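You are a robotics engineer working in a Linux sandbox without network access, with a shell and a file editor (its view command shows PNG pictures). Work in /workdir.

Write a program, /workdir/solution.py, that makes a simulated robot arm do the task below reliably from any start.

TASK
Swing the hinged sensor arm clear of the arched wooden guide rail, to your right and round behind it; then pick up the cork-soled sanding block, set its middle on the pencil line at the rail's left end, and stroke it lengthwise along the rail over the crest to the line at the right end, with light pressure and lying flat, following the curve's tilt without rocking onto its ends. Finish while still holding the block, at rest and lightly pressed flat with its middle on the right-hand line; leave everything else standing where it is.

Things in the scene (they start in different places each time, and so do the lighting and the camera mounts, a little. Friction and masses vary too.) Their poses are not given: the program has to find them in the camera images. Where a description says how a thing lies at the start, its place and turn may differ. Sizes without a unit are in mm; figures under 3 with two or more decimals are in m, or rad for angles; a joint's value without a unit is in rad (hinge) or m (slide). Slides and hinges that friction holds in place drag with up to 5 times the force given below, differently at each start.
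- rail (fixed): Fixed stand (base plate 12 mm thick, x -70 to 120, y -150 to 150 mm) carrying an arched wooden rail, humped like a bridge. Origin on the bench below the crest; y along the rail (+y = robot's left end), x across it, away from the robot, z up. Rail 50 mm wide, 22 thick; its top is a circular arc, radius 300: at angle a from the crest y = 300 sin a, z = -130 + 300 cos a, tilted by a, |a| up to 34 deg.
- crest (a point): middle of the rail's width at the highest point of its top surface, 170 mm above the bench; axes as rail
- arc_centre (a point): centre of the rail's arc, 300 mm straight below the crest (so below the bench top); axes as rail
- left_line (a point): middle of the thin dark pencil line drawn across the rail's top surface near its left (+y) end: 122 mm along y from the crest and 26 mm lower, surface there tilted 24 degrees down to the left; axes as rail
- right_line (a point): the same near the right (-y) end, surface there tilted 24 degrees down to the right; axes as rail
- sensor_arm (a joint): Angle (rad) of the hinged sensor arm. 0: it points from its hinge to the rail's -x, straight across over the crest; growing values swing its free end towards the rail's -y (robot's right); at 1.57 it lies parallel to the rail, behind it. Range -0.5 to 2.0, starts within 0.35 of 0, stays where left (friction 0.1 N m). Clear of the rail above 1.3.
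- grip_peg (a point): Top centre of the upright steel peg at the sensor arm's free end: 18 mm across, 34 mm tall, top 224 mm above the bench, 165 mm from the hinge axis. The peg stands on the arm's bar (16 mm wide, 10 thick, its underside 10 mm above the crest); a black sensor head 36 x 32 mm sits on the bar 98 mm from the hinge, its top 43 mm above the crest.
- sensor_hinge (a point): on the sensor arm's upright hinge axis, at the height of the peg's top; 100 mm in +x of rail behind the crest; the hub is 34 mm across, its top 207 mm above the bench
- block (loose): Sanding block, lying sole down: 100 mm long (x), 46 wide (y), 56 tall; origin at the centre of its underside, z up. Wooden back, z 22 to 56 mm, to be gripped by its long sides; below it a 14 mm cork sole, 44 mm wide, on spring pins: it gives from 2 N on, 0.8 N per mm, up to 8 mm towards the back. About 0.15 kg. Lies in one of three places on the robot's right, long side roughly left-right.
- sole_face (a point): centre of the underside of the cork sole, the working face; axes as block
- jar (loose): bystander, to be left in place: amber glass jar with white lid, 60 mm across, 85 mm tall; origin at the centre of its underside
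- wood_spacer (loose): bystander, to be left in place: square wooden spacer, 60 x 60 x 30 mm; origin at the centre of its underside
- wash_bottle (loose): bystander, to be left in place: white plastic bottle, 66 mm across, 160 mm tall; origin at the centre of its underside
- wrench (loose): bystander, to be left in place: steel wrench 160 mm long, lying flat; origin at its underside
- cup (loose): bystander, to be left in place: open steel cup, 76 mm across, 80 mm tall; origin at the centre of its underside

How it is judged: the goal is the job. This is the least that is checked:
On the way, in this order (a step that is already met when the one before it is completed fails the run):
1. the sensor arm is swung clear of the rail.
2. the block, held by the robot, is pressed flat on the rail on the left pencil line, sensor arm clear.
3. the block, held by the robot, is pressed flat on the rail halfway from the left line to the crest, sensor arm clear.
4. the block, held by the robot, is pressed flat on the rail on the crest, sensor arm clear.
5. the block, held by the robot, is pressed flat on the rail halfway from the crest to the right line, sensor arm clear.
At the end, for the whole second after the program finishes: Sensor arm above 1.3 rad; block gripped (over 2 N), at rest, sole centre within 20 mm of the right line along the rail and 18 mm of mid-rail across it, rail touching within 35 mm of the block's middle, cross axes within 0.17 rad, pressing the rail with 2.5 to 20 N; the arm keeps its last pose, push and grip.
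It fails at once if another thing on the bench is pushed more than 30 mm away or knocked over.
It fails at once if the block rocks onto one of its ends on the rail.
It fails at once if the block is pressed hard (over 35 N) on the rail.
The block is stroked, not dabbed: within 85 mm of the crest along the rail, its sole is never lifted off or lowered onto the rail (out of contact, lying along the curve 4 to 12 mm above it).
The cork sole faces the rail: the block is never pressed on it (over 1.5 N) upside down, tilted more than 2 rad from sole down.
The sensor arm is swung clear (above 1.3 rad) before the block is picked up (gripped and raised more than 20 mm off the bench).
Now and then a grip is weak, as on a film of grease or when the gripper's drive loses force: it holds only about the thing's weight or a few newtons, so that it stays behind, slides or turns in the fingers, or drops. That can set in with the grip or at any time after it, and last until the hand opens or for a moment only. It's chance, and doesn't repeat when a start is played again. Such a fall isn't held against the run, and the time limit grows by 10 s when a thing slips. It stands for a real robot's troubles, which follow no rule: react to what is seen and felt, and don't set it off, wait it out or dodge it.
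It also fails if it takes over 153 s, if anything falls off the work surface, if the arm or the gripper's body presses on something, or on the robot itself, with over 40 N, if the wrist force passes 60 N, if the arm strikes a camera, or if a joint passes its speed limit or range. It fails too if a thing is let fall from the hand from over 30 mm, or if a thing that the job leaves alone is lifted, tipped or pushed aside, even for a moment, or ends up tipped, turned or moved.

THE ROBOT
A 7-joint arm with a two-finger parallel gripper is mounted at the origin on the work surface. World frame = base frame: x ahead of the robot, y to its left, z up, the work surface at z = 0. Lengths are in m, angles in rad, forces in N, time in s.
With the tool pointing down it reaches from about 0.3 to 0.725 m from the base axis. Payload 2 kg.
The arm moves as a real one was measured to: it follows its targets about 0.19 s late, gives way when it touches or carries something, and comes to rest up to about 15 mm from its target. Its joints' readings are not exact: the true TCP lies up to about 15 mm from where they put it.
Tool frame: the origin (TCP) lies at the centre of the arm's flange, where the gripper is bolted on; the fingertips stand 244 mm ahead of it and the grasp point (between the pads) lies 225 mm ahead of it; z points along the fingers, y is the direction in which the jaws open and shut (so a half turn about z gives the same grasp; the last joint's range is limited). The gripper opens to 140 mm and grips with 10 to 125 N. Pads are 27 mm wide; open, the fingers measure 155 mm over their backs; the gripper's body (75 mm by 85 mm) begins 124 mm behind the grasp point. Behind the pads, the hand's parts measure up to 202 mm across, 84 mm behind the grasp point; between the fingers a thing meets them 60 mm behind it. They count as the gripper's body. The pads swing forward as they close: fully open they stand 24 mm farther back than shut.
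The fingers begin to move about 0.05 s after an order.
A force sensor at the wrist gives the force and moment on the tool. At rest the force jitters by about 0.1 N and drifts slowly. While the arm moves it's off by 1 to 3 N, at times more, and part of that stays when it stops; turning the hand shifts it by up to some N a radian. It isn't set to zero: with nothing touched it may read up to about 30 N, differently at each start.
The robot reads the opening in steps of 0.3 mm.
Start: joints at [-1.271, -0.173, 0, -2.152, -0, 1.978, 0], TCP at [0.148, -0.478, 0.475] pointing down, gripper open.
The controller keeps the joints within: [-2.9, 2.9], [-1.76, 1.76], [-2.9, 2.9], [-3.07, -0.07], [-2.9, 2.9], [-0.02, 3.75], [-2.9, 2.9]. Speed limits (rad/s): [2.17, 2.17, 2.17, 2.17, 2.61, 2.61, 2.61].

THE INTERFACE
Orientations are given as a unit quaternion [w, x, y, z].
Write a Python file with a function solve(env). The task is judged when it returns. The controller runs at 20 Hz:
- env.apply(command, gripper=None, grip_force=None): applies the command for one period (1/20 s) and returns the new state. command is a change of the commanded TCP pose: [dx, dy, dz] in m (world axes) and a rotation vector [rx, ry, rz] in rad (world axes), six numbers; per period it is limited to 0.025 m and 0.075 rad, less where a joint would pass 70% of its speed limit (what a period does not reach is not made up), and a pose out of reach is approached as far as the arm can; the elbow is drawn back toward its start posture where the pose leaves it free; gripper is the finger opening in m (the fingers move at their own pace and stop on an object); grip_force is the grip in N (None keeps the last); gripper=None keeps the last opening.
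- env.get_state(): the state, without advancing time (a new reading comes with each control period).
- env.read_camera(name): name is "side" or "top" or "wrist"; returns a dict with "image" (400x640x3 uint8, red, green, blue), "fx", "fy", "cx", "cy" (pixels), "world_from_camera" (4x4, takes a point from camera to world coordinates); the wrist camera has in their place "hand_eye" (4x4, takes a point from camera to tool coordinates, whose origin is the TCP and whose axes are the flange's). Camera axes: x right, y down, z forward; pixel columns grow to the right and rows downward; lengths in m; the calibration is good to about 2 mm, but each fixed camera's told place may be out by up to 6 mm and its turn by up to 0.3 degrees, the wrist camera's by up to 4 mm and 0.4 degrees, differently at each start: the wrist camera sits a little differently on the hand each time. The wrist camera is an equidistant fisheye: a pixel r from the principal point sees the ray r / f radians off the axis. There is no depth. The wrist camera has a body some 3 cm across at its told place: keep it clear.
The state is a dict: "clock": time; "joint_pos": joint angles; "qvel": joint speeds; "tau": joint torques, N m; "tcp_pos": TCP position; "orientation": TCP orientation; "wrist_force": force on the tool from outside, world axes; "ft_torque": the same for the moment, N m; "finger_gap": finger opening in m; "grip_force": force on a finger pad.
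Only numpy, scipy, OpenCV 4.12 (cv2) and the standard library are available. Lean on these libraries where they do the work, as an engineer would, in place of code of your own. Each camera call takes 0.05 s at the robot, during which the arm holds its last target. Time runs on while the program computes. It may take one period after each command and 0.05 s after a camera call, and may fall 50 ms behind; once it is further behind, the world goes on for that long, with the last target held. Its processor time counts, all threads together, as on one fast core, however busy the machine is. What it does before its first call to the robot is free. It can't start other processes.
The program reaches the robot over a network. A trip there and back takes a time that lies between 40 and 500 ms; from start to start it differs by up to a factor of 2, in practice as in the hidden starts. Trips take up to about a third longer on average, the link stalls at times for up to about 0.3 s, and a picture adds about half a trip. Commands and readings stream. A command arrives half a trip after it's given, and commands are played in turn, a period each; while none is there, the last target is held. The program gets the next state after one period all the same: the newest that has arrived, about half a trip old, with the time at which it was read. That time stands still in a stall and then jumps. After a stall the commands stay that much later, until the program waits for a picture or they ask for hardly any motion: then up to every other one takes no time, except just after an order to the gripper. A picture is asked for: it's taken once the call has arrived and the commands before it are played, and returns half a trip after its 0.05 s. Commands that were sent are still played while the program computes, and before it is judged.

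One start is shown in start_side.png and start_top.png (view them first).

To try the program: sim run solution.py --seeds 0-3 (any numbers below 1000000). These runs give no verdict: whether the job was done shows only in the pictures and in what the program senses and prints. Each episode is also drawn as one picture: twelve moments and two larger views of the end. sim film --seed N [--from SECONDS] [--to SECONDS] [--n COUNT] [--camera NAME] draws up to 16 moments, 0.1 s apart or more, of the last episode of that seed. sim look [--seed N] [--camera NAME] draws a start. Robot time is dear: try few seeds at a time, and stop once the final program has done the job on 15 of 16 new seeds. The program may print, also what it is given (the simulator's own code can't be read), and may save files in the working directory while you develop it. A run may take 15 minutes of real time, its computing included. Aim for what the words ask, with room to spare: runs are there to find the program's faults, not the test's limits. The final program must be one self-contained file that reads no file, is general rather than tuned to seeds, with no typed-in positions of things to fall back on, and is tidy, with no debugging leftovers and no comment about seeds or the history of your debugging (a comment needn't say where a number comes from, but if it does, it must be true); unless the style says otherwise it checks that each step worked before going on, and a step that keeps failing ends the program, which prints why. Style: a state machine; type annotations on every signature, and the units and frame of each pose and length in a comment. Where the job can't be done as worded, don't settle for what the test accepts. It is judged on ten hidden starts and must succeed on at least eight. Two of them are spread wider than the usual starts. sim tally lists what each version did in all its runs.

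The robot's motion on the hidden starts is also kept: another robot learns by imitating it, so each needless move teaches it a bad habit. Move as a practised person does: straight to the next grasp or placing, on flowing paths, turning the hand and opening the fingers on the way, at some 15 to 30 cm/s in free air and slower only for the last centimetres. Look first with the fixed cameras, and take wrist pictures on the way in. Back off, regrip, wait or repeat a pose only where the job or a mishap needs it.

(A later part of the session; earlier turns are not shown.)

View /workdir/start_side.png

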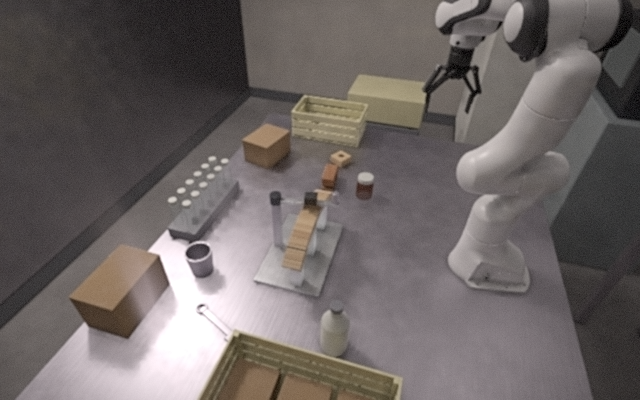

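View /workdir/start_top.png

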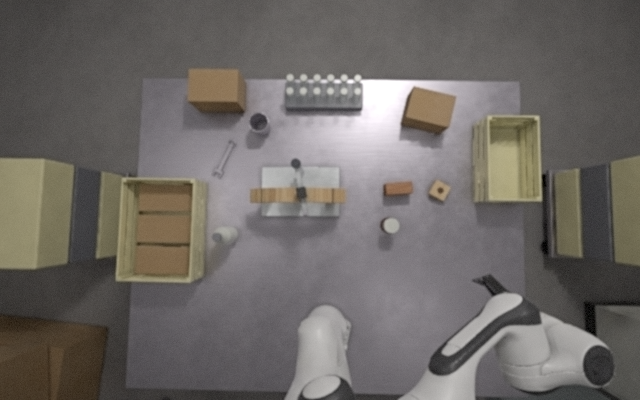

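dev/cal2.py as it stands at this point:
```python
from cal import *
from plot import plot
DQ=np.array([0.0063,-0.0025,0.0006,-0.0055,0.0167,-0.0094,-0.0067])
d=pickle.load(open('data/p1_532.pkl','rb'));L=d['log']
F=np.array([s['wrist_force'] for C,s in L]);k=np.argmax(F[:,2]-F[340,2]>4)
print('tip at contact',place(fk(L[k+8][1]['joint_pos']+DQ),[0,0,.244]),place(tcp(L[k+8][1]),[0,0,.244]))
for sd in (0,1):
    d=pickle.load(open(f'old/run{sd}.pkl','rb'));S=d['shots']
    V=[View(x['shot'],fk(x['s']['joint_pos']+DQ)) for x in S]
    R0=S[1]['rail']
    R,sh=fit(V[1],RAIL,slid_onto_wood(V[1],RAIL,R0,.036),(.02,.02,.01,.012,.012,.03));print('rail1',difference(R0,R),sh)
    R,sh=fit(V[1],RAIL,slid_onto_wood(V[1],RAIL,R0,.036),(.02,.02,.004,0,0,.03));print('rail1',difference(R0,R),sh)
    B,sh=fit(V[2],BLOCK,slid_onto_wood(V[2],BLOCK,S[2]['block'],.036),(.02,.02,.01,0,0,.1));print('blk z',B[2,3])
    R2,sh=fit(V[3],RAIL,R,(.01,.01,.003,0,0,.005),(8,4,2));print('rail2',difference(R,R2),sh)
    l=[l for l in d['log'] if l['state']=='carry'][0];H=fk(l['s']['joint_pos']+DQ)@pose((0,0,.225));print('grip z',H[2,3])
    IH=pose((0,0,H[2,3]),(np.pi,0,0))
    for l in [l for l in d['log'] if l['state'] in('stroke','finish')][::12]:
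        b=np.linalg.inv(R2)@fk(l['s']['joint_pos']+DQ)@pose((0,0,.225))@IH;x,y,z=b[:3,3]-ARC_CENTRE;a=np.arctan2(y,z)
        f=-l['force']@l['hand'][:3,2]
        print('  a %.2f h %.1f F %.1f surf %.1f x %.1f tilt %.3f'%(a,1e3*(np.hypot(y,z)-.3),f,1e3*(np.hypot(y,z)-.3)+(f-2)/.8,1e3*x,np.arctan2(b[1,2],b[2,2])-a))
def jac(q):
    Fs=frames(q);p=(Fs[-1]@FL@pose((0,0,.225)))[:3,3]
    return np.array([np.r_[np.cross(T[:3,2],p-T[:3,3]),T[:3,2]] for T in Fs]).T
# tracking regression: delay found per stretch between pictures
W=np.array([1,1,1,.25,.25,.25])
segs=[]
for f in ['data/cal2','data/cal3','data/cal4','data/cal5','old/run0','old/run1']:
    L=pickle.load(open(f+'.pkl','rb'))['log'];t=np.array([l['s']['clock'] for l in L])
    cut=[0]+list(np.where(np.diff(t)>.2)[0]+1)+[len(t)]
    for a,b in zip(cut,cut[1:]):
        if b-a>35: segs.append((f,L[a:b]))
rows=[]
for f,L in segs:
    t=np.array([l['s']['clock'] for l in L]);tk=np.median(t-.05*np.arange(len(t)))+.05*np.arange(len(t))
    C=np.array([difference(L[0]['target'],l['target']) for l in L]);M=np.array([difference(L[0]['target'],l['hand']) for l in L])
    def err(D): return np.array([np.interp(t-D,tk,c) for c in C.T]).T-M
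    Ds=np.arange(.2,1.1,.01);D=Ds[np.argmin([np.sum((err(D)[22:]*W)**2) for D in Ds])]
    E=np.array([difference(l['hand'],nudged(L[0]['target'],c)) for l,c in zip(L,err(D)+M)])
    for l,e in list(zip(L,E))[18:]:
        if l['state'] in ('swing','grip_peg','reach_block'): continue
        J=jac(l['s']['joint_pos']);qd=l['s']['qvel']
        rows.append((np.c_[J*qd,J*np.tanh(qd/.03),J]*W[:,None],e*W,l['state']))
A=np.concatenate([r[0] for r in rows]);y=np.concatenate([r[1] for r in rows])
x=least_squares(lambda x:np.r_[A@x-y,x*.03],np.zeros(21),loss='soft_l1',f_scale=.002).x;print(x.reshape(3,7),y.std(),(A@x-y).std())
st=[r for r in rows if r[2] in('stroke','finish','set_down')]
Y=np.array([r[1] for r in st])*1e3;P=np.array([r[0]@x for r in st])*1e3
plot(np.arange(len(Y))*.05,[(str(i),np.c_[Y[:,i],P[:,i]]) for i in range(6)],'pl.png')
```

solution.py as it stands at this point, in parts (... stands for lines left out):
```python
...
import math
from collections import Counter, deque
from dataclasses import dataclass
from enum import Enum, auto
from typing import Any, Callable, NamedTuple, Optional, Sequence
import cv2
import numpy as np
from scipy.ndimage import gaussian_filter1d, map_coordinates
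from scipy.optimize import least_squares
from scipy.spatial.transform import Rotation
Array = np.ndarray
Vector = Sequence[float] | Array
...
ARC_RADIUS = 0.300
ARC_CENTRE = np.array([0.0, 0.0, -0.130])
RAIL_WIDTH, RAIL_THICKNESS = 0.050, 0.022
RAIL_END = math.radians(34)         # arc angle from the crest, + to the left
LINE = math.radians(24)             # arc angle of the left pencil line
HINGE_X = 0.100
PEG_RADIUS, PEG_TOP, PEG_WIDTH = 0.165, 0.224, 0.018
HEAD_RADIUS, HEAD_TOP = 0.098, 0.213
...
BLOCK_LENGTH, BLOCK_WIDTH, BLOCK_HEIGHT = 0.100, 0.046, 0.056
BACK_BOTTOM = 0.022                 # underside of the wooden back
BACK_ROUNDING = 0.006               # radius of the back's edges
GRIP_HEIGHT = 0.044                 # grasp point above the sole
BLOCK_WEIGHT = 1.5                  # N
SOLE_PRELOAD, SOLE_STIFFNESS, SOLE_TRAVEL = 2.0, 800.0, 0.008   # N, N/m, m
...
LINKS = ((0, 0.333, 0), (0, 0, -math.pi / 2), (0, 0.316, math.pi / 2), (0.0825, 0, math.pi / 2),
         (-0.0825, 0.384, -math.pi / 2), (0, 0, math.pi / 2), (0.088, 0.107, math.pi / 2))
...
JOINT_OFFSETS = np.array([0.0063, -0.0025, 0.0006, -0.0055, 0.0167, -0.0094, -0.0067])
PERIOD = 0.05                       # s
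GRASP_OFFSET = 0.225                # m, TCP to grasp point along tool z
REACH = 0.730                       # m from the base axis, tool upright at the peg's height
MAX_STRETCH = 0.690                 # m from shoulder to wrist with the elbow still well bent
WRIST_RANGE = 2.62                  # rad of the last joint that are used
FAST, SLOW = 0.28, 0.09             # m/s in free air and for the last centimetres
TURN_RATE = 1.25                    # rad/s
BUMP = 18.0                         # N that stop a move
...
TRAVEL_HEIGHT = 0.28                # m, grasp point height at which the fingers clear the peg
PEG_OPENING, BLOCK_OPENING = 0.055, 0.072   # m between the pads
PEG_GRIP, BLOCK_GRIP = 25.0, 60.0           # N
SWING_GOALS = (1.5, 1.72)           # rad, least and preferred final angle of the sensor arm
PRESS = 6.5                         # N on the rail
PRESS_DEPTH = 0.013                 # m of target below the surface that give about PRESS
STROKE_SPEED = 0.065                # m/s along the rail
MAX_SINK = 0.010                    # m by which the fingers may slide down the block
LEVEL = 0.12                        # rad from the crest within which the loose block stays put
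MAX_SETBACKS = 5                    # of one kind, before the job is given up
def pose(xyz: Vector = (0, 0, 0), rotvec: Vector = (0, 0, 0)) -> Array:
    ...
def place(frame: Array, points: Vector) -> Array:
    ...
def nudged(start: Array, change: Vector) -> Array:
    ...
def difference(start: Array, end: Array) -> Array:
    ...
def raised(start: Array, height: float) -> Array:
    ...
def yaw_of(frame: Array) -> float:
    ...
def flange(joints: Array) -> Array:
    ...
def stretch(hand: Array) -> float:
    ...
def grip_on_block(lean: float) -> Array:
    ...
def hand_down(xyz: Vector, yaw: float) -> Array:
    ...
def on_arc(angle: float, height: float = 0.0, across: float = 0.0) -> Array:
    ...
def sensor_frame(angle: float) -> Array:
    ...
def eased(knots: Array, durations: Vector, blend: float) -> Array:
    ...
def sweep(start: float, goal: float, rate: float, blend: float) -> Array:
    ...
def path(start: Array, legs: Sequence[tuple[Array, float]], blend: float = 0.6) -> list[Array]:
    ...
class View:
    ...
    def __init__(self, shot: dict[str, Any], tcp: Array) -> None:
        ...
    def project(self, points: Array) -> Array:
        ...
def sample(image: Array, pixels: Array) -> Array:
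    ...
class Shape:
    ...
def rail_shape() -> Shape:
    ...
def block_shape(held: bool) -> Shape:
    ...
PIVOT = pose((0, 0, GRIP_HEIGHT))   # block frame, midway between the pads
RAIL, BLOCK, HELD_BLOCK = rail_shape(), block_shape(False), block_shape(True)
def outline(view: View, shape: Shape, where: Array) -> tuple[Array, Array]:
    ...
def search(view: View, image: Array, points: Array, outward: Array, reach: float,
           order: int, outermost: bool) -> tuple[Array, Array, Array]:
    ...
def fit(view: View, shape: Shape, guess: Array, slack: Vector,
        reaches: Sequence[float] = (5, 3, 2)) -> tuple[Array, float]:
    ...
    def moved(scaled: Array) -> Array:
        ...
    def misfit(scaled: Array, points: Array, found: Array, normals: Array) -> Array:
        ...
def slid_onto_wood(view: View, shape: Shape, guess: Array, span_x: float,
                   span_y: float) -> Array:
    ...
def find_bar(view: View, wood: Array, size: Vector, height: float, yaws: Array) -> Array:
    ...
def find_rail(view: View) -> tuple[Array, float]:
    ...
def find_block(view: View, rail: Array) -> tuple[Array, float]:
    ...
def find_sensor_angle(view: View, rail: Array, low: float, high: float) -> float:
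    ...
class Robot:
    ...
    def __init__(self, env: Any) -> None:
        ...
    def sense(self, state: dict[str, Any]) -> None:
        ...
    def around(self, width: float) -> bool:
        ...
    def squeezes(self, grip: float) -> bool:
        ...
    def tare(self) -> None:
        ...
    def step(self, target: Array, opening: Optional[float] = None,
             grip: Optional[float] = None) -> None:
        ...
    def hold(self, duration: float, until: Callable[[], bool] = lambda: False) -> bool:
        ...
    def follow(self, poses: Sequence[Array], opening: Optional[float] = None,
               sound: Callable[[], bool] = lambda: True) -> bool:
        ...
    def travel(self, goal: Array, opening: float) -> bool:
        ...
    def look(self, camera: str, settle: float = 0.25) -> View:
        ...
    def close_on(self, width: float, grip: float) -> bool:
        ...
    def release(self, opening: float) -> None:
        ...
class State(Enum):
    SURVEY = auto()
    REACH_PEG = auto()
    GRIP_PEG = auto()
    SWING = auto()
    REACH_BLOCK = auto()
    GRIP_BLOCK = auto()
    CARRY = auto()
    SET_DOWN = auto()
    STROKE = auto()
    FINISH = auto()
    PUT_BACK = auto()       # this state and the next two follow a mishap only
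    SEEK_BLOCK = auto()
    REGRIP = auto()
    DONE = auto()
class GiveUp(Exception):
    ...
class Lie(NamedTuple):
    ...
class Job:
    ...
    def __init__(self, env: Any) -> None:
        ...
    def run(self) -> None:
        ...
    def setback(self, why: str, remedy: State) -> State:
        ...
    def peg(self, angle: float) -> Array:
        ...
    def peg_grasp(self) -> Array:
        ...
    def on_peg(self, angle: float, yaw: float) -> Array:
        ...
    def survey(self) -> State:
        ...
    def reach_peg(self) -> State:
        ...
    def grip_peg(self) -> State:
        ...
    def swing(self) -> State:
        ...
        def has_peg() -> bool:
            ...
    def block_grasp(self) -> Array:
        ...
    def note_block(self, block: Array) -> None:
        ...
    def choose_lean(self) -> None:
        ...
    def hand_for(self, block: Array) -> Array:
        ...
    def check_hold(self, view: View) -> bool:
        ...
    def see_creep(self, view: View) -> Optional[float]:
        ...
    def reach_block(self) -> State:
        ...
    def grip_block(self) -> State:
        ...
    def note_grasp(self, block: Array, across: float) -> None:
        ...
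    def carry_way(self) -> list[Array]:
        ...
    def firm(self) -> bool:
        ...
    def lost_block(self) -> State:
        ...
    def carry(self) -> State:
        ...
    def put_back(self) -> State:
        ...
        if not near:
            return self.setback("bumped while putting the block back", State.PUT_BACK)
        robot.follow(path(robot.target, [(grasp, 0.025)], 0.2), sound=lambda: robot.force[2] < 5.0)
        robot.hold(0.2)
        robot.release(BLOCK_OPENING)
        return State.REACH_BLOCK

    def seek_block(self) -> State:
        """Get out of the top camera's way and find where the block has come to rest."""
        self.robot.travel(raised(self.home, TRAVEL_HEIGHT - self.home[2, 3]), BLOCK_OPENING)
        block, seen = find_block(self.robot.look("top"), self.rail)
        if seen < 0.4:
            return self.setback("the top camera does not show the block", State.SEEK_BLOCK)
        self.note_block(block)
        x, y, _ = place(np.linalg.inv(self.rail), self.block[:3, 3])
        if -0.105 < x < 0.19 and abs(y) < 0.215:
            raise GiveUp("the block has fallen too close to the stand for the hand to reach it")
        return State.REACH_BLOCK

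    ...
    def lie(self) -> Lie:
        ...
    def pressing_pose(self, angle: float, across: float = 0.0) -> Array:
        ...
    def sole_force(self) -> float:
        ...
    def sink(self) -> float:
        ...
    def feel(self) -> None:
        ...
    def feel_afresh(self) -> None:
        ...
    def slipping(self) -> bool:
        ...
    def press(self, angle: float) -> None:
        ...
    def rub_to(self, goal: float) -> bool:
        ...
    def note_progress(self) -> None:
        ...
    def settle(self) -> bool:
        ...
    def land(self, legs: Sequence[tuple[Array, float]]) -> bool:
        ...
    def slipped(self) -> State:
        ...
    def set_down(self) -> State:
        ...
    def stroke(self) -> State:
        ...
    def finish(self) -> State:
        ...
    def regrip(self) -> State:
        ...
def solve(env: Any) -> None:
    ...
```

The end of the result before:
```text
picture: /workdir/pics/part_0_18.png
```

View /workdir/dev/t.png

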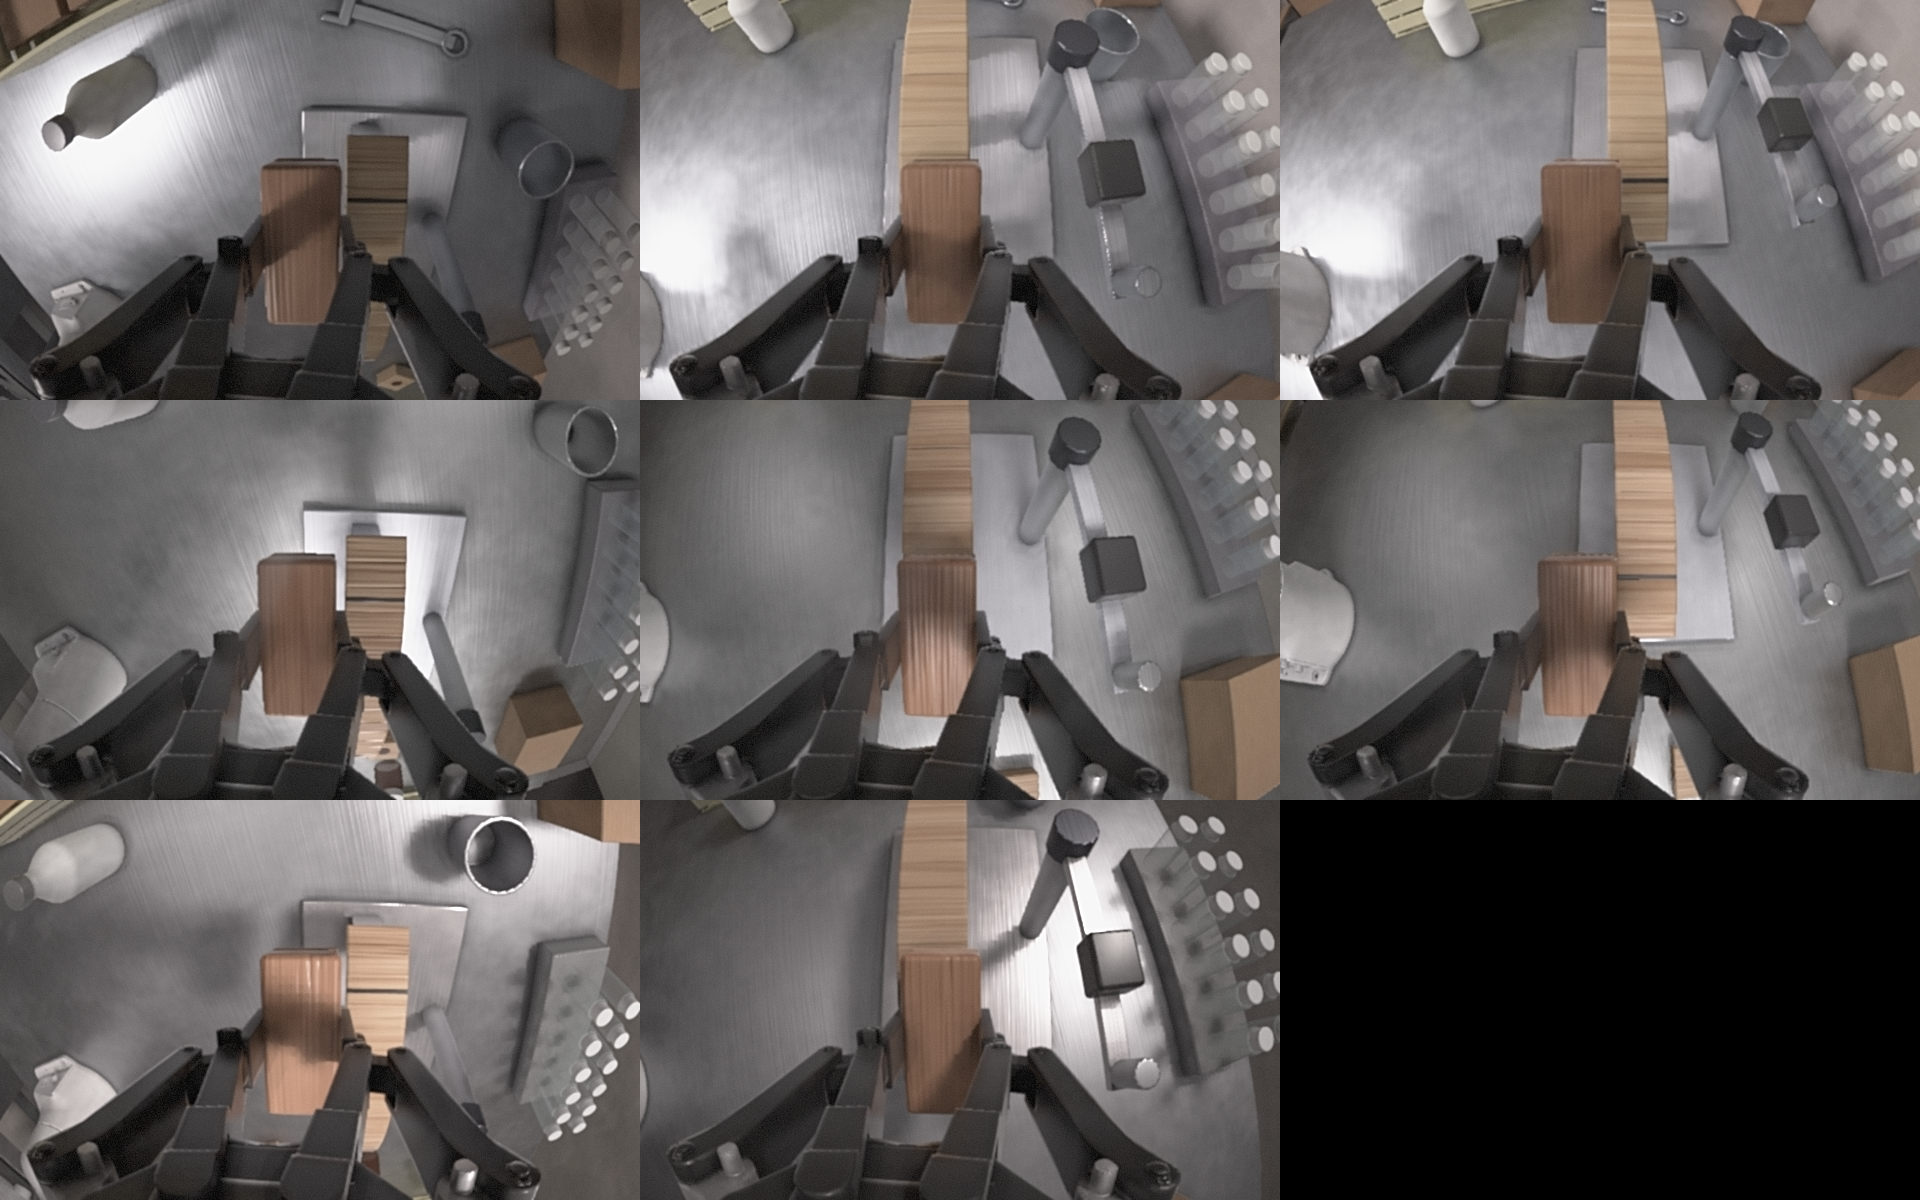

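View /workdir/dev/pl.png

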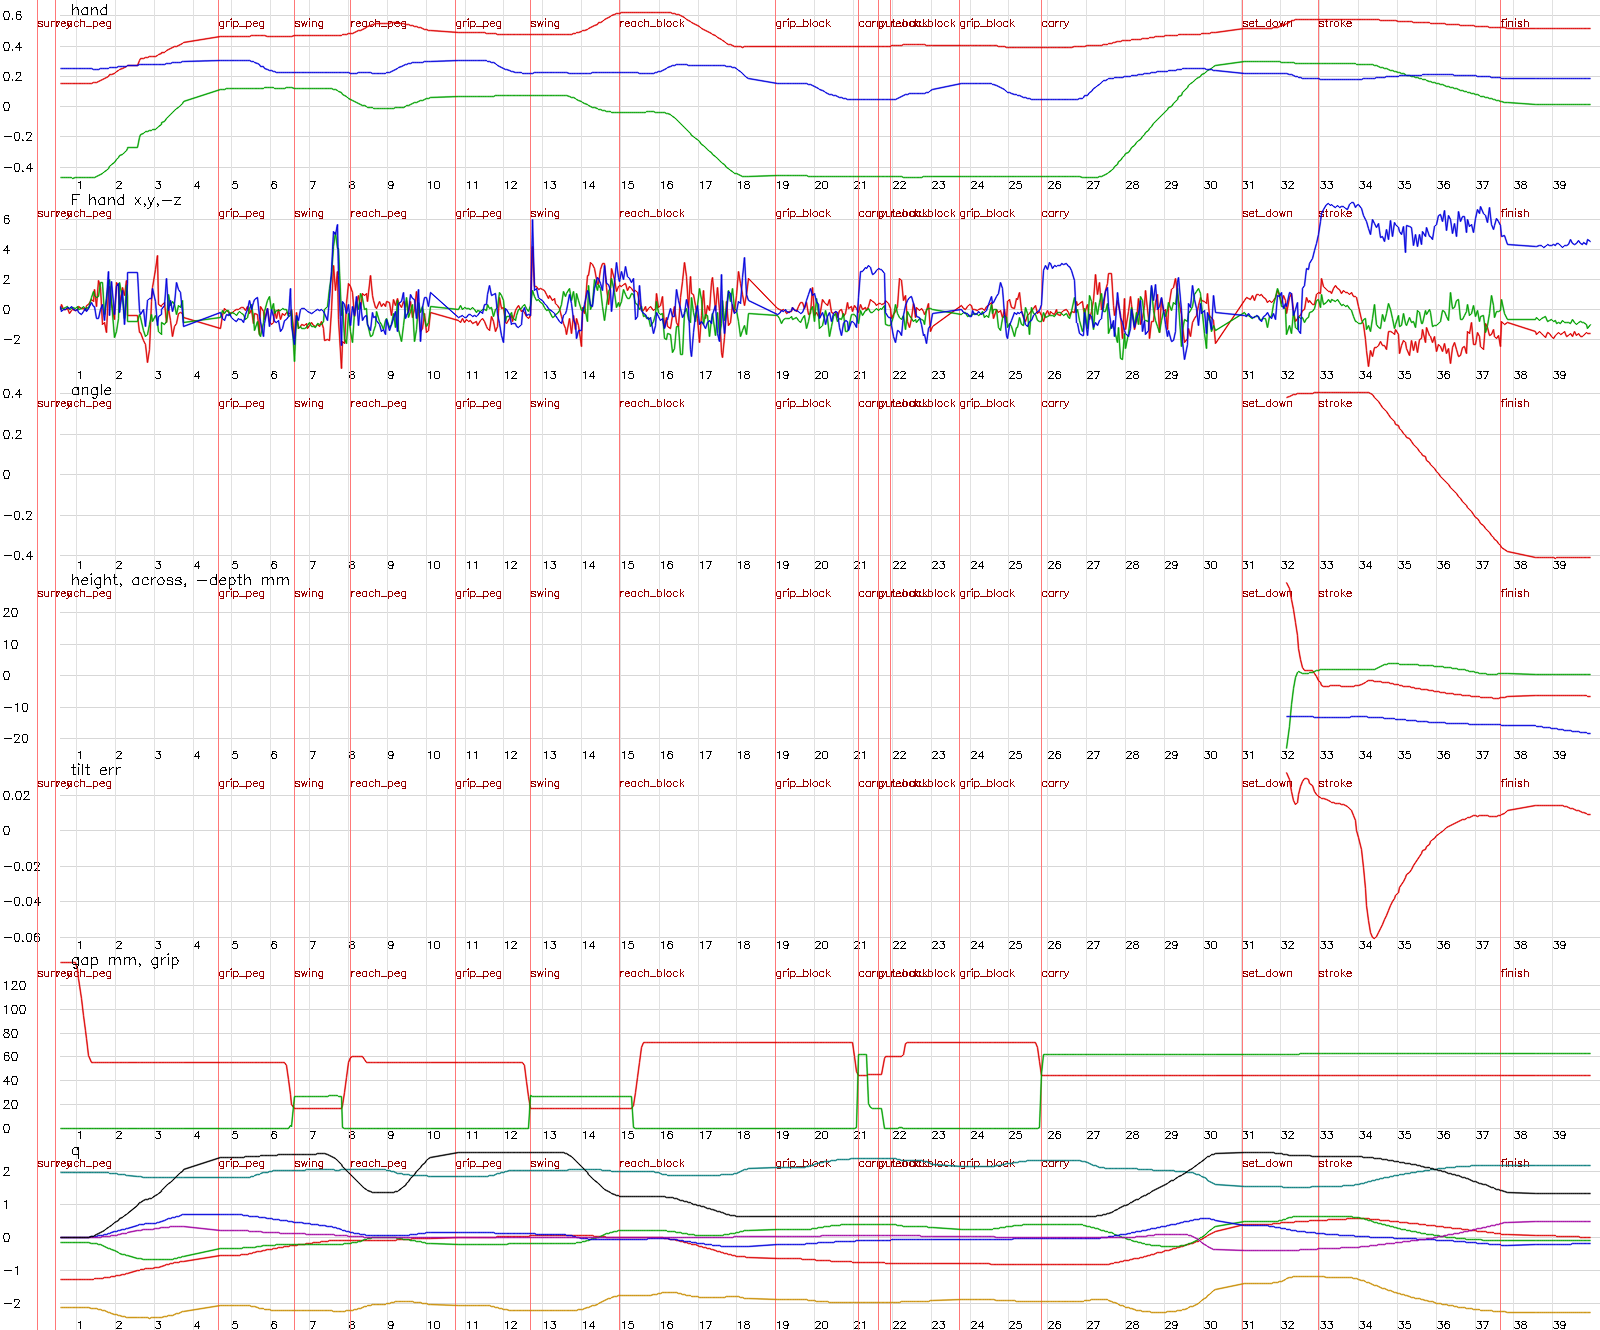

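```bash
cd /workdir/dev; cat > yw.py <<'E'
import sys,pickle
sys.path.insert(0,'/workdir');from solution import *
np.set_printoptions(precision=4,suppress=True,linewidth=170)
for sd in range(8,23):
    d=pickle.load(open(f'data/run{sd}.pkl','rb'));S=d['shots']
    V=[View(x['shot'],flange(x['s']['joint_pos']+JOINT_OFFSETS)) for x in S]
    R0,_=find_rail(V[0]);o=[]
    for v,x in zip(V,S):
        if x['state']=='reach_peg':
            R,q=fit(v,RAIL,slid_onto_wood(v,RAIL,R0,.03,.03),(.02,.02,0,0,0,.03));o.append('%.3f(%.2f)'%(yaw_of(R)-yaw_of(R0),q))
    v=[v for v,x in zip(V,S) if x['state']=='finish'][0];R,q=fit(v,RAIL,d['rail'],(.008,0,0,0,0,0),(12,5,2))
    dx=(np.linalg.inv(d['rail'])@R)[0,3]
    k=[i for i,x in enumerate(S) if x['state']=='grip_block' or x['state']=='reach_block'][0];B=S[k+1]['block']
    col=np.percentile(sample(V[k].wood,V[k].project(place(B,[(x,y,.056) for x in np.linspace(-.035,.035,5) for y in np.linspace(-.016,.016,9)]))),20)
    print(sd,o,'dx at end %.1f'%(dx*1e3),'-> yaw err %.3f'%(dx/.19),'col %.0f'%col, 'blk in rail',place(np.linalg.inv(R0),B[:3,3])[:2],B[:2,3])
E
python3 yw.py
```

```text
8 ['0.002(0.97)'] dx at end -3.0 -> yaw err -0.016 col 28 blk in rail [ 0.0584 -0.2835] [ 0.5704 -0.1445]
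9 ['-0.002(0.96)'] dx at end -2.8 -> yaw err -0.015 col 30 blk in rail [-0.1869 -0.3526] [ 0.4575 -0.3574]
10 ['0.006(0.88)'] dx at end -2.0 -> yaw err -0.010 col 37 blk in rail [ 0.0063 -0.4385] [ 0.5319 -0.2679]
11 ['-0.003(0.91)'] dx at end -3.2 -> yaw err -0.017 col 32 blk in rail [ 0.1316 -0.4908] [ 0.4878 -0.4797]
12 ['-0.001(0.67)'] dx at end -5.1 -> yaw err -0.027 col 34 blk in rail [-0.1519 -0.5698] [ 0.3342 -0.3556]
13 ['-0.001(0.93)'] dx at end -4.9 -> yaw err -0.026 col 30 blk in rail [-0.1329 -0.2998] [ 0.4281 -0.2455]
14 ['-0.004(0.96)'] dx at end -2.6 -> yaw err -0.014 col 27 blk in rail [-0.213  -0.4154] [ 0.4578 -0.3367]
15 ['-0.004(0.83)'] dx at end -4.2 -> yaw err -0.022 col 28 blk in rail [ 0.0718 -0.3339] [ 0.5177 -0.2649]
16 ['-0.001(0.94)'] dx at end -2.6 -> yaw err -0.013 col 23 blk in rail [-0.0931 -0.4872] [ 0.4223 -0.4051]
17 ['-0.008(0.94)'] dx at end -3.2 -> yaw err -0.017 col 30 blk in rail [-0.1248 -0.3571] [ 0.397  -0.2852]
18 ['0.000(0.85)', '-0.000(0.78)'] dx at end -6.9 -> yaw err -0.036 col 34 blk in rail [-0.0053 -0.6296] [ 0.3992 -0.4629]
19 ['-0.010(0.87)', '-0.015(0.94)'] dx at end -0.4 -> yaw err -0.002 col 26 blk in rail [-0.0443 -0.3124] [ 0.386  -0.2642]
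20 ['0.003(0.97)'] dx at end -2.7 -> yaw err -0.014 col 33 blk in rail [ 0.0472 -0.2978] [ 0.5477 -0.3299]
21 ['0.003(0.85)'] dx at end -8.2 -> yaw err -0.043 col 37 blk in rail [-0.0429 -0.6198] [ 0.4009 -0.4821]
22 ['0.004(0.94)'] dx at end -5.3 -> yaw err -0.028 col 34 blk in rail [-0.1267 -0.5119] [ 0.4536 -0.3772]
```

```bash
cd /workdir/dev; cat > cal3.py <<'E'
import sys,pickle
sys.path.insert(0,'/workdir');from solution import *
from scipy.sparse import lil_matrix
np.set_printoptions(precision=4,suppress=True,linewidth=170)
def obs(v,shape,T,maxrow=999):
    p,o=outline(v,shape,T)
    f=[search(v,v.wood,place(T,p),o@T[:3,:3].T,2,1,False)]
    if len(shape.marks): f.append(search(v,v.red,place(T,shape.marks),T[:3,1],3,2,False))
    f,n,c=(np.concatenate(x) for x in zip(*f));p=np.r_[p,shape.marks]
    c&=(np.abs(np.sum((v.project(place(T,p))-f)*n,1))<1.5)&(f[:,1]<maxrow)
    return p[c],f[c],n[c]
D=[]
for name in [f'run{i}' for i in range(8,23)]+[f'cal{i}' for i in(2,3,4,5)]:
    d=pickle.load(open(f'data/{name}.pkl','rb'));R=d['rail'];O=[]
    for k,x in enumerate(d['shots']):
        q=x['s']['joint_pos'];v=View(x['shot'],flange(q+JOINT_OFFSETS))
        if x['name']=='side' or x['state'] in('reach_block','regrip','seek_block') or(name[0]=='c' and k>12): continue
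        held=x['state'] in('carry','finish')
        T,sh=fit(v,RAIL,R if held else slid_onto_wood(v,RAIL,R,.03,.03),(.02,.02,.002,0,0,.01),(12,5,2))
        if sh>.2: O.append((v,x['shot'],q,*obs(v,RAIL,T,(140 if x['state']=='finish' and x['s']['finger_gap'] else 215) if held else 999)))
    D.append((R,O))
N=15
def res(x):
    out=[x[:7]/.02]
    for i,(R,O) in enumerate(D):
        y=x[7+N*i:7+N*i+N];T=nudged(R,np.r_[y[0:2],0,0,0,y[2]]);o=[y[3:9]/np.repeat([.002,.003],3),y[9:15]/np.repeat([.003,.003],3)]
        for v,shot,q,p,f,n in O:
            v.pose=flange(q+x[:7])@shot['hand_eye']@pose(y[3:6],y[6:9]) if v.fisheye else shot['world_from_camera']@pose(y[9:12],y[12:15])
            o.append(.4*np.sum((v.project(place(T,p))-f)*n,1))
        out.append(np.concatenate(o))
    res.sizes=[len(o) for o in out];return np.concatenate(out)
x0=np.r_[JOINT_OFFSETS,np.zeros(N*len(D))];r0=res(x0);S=lil_matrix((len(r0),len(x0)));S[:,:7]=1;c=np.cumsum(res.sizes)
for i in range(len(D)): S[c[i]:c[i+1],7+N*i:7+N*i+N]=1
r=least_squares(res,x0,jac_sparsity=S,loss='soft_l1',f_scale=.4,x_scale='jac',max_nfev=60,tr_options=dict(atol=1e-10,btol=1e-10))
print(r.x[:7],np.median(abs(r.fun))/.4,r.cost);Y=r.x[7:].reshape(-1,N);print(Y.mean(0),Y.std(0))
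import solution
for dq in (JOINT_OFFSETS,r.x[:7]):
    out=[]
    for sd in range(8,23):
        d=pickle.load(open(f'data/run{sd}.pkl','rb'));Sh=d['shots'];g=lambda st,i:(lambda x:View(x['shot'],flange(x['s']['joint_pos']+dq)))([x for x in Sh if x['state']==st][i])
        R0,_=find_rail(g('survey',0));v=g('reach_peg',0);R1,_=fit(v,RAIL,slid_onto_wood(v,RAIL,R0,.03,.03),(.02,.02,0,0,0,.03))
        R2,_=fit(g('carry',-1),RAIL,R1,(.008,.008,0,0,0,0),(12,5,2));R3,_=fit(g('finish',0),RAIL,R2,(.008,0,0,0,0,0),(12,5,2))
        out.append(np.r_[(R1-R0)[:2,3],(np.linalg.inv(R1)@R2)[:2,3],(np.linalg.inv(R2)@R3)[0,3]]*1e3)
    print(np.mean(out,0),np.std(out,0))
    L=pickle.load(open('data/p1_532.pkl','rb'))['log'];F=np.array([s['wrist_force'] for C,s in L]);k=np.argmax(F[:,2]-F[340,2]>4);print('tip z',place(flange(L[k+8][1]['joint_pos']+dq),[0,0,.244])[2])
E
time python3 cal3.py
```

```text
[ 0.0123 -0.0041 -0.001  -0.0087  0.0182 -0.0068 -0.0005] 0.4441594753911303 537.7521085696508
[-0.0004  0.0054 -0.0037  0.0015 -0.002  -0.0004 -0.0003  0.0017  0.0025 -0.001  -0.0007 -0.0001  0.001  -0.0023  0.001 ] [0.0035 0.0023 0.0114 0.0031 0.0026 0.0021 0.0034 0.0028 0.0106 0.001  0.0012 0.0004 0.0024 0.0023 0.0027]
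[-0.7254  1.6633  4.0834 -3.6887 -3.8444] [3.4694 3.7871 2.1769 2.0914 1.8681]
tip z 0.00022114120631253065
[-1.1332  3.8595  2.68   -3.2329 -1.6693] [3.4063 3.6266 2.2032 2.0419 1.9194]
tip z -4.851729234175983e-05

real	0m29.781s
user	0m28.307s
sys	0m2.071s
```

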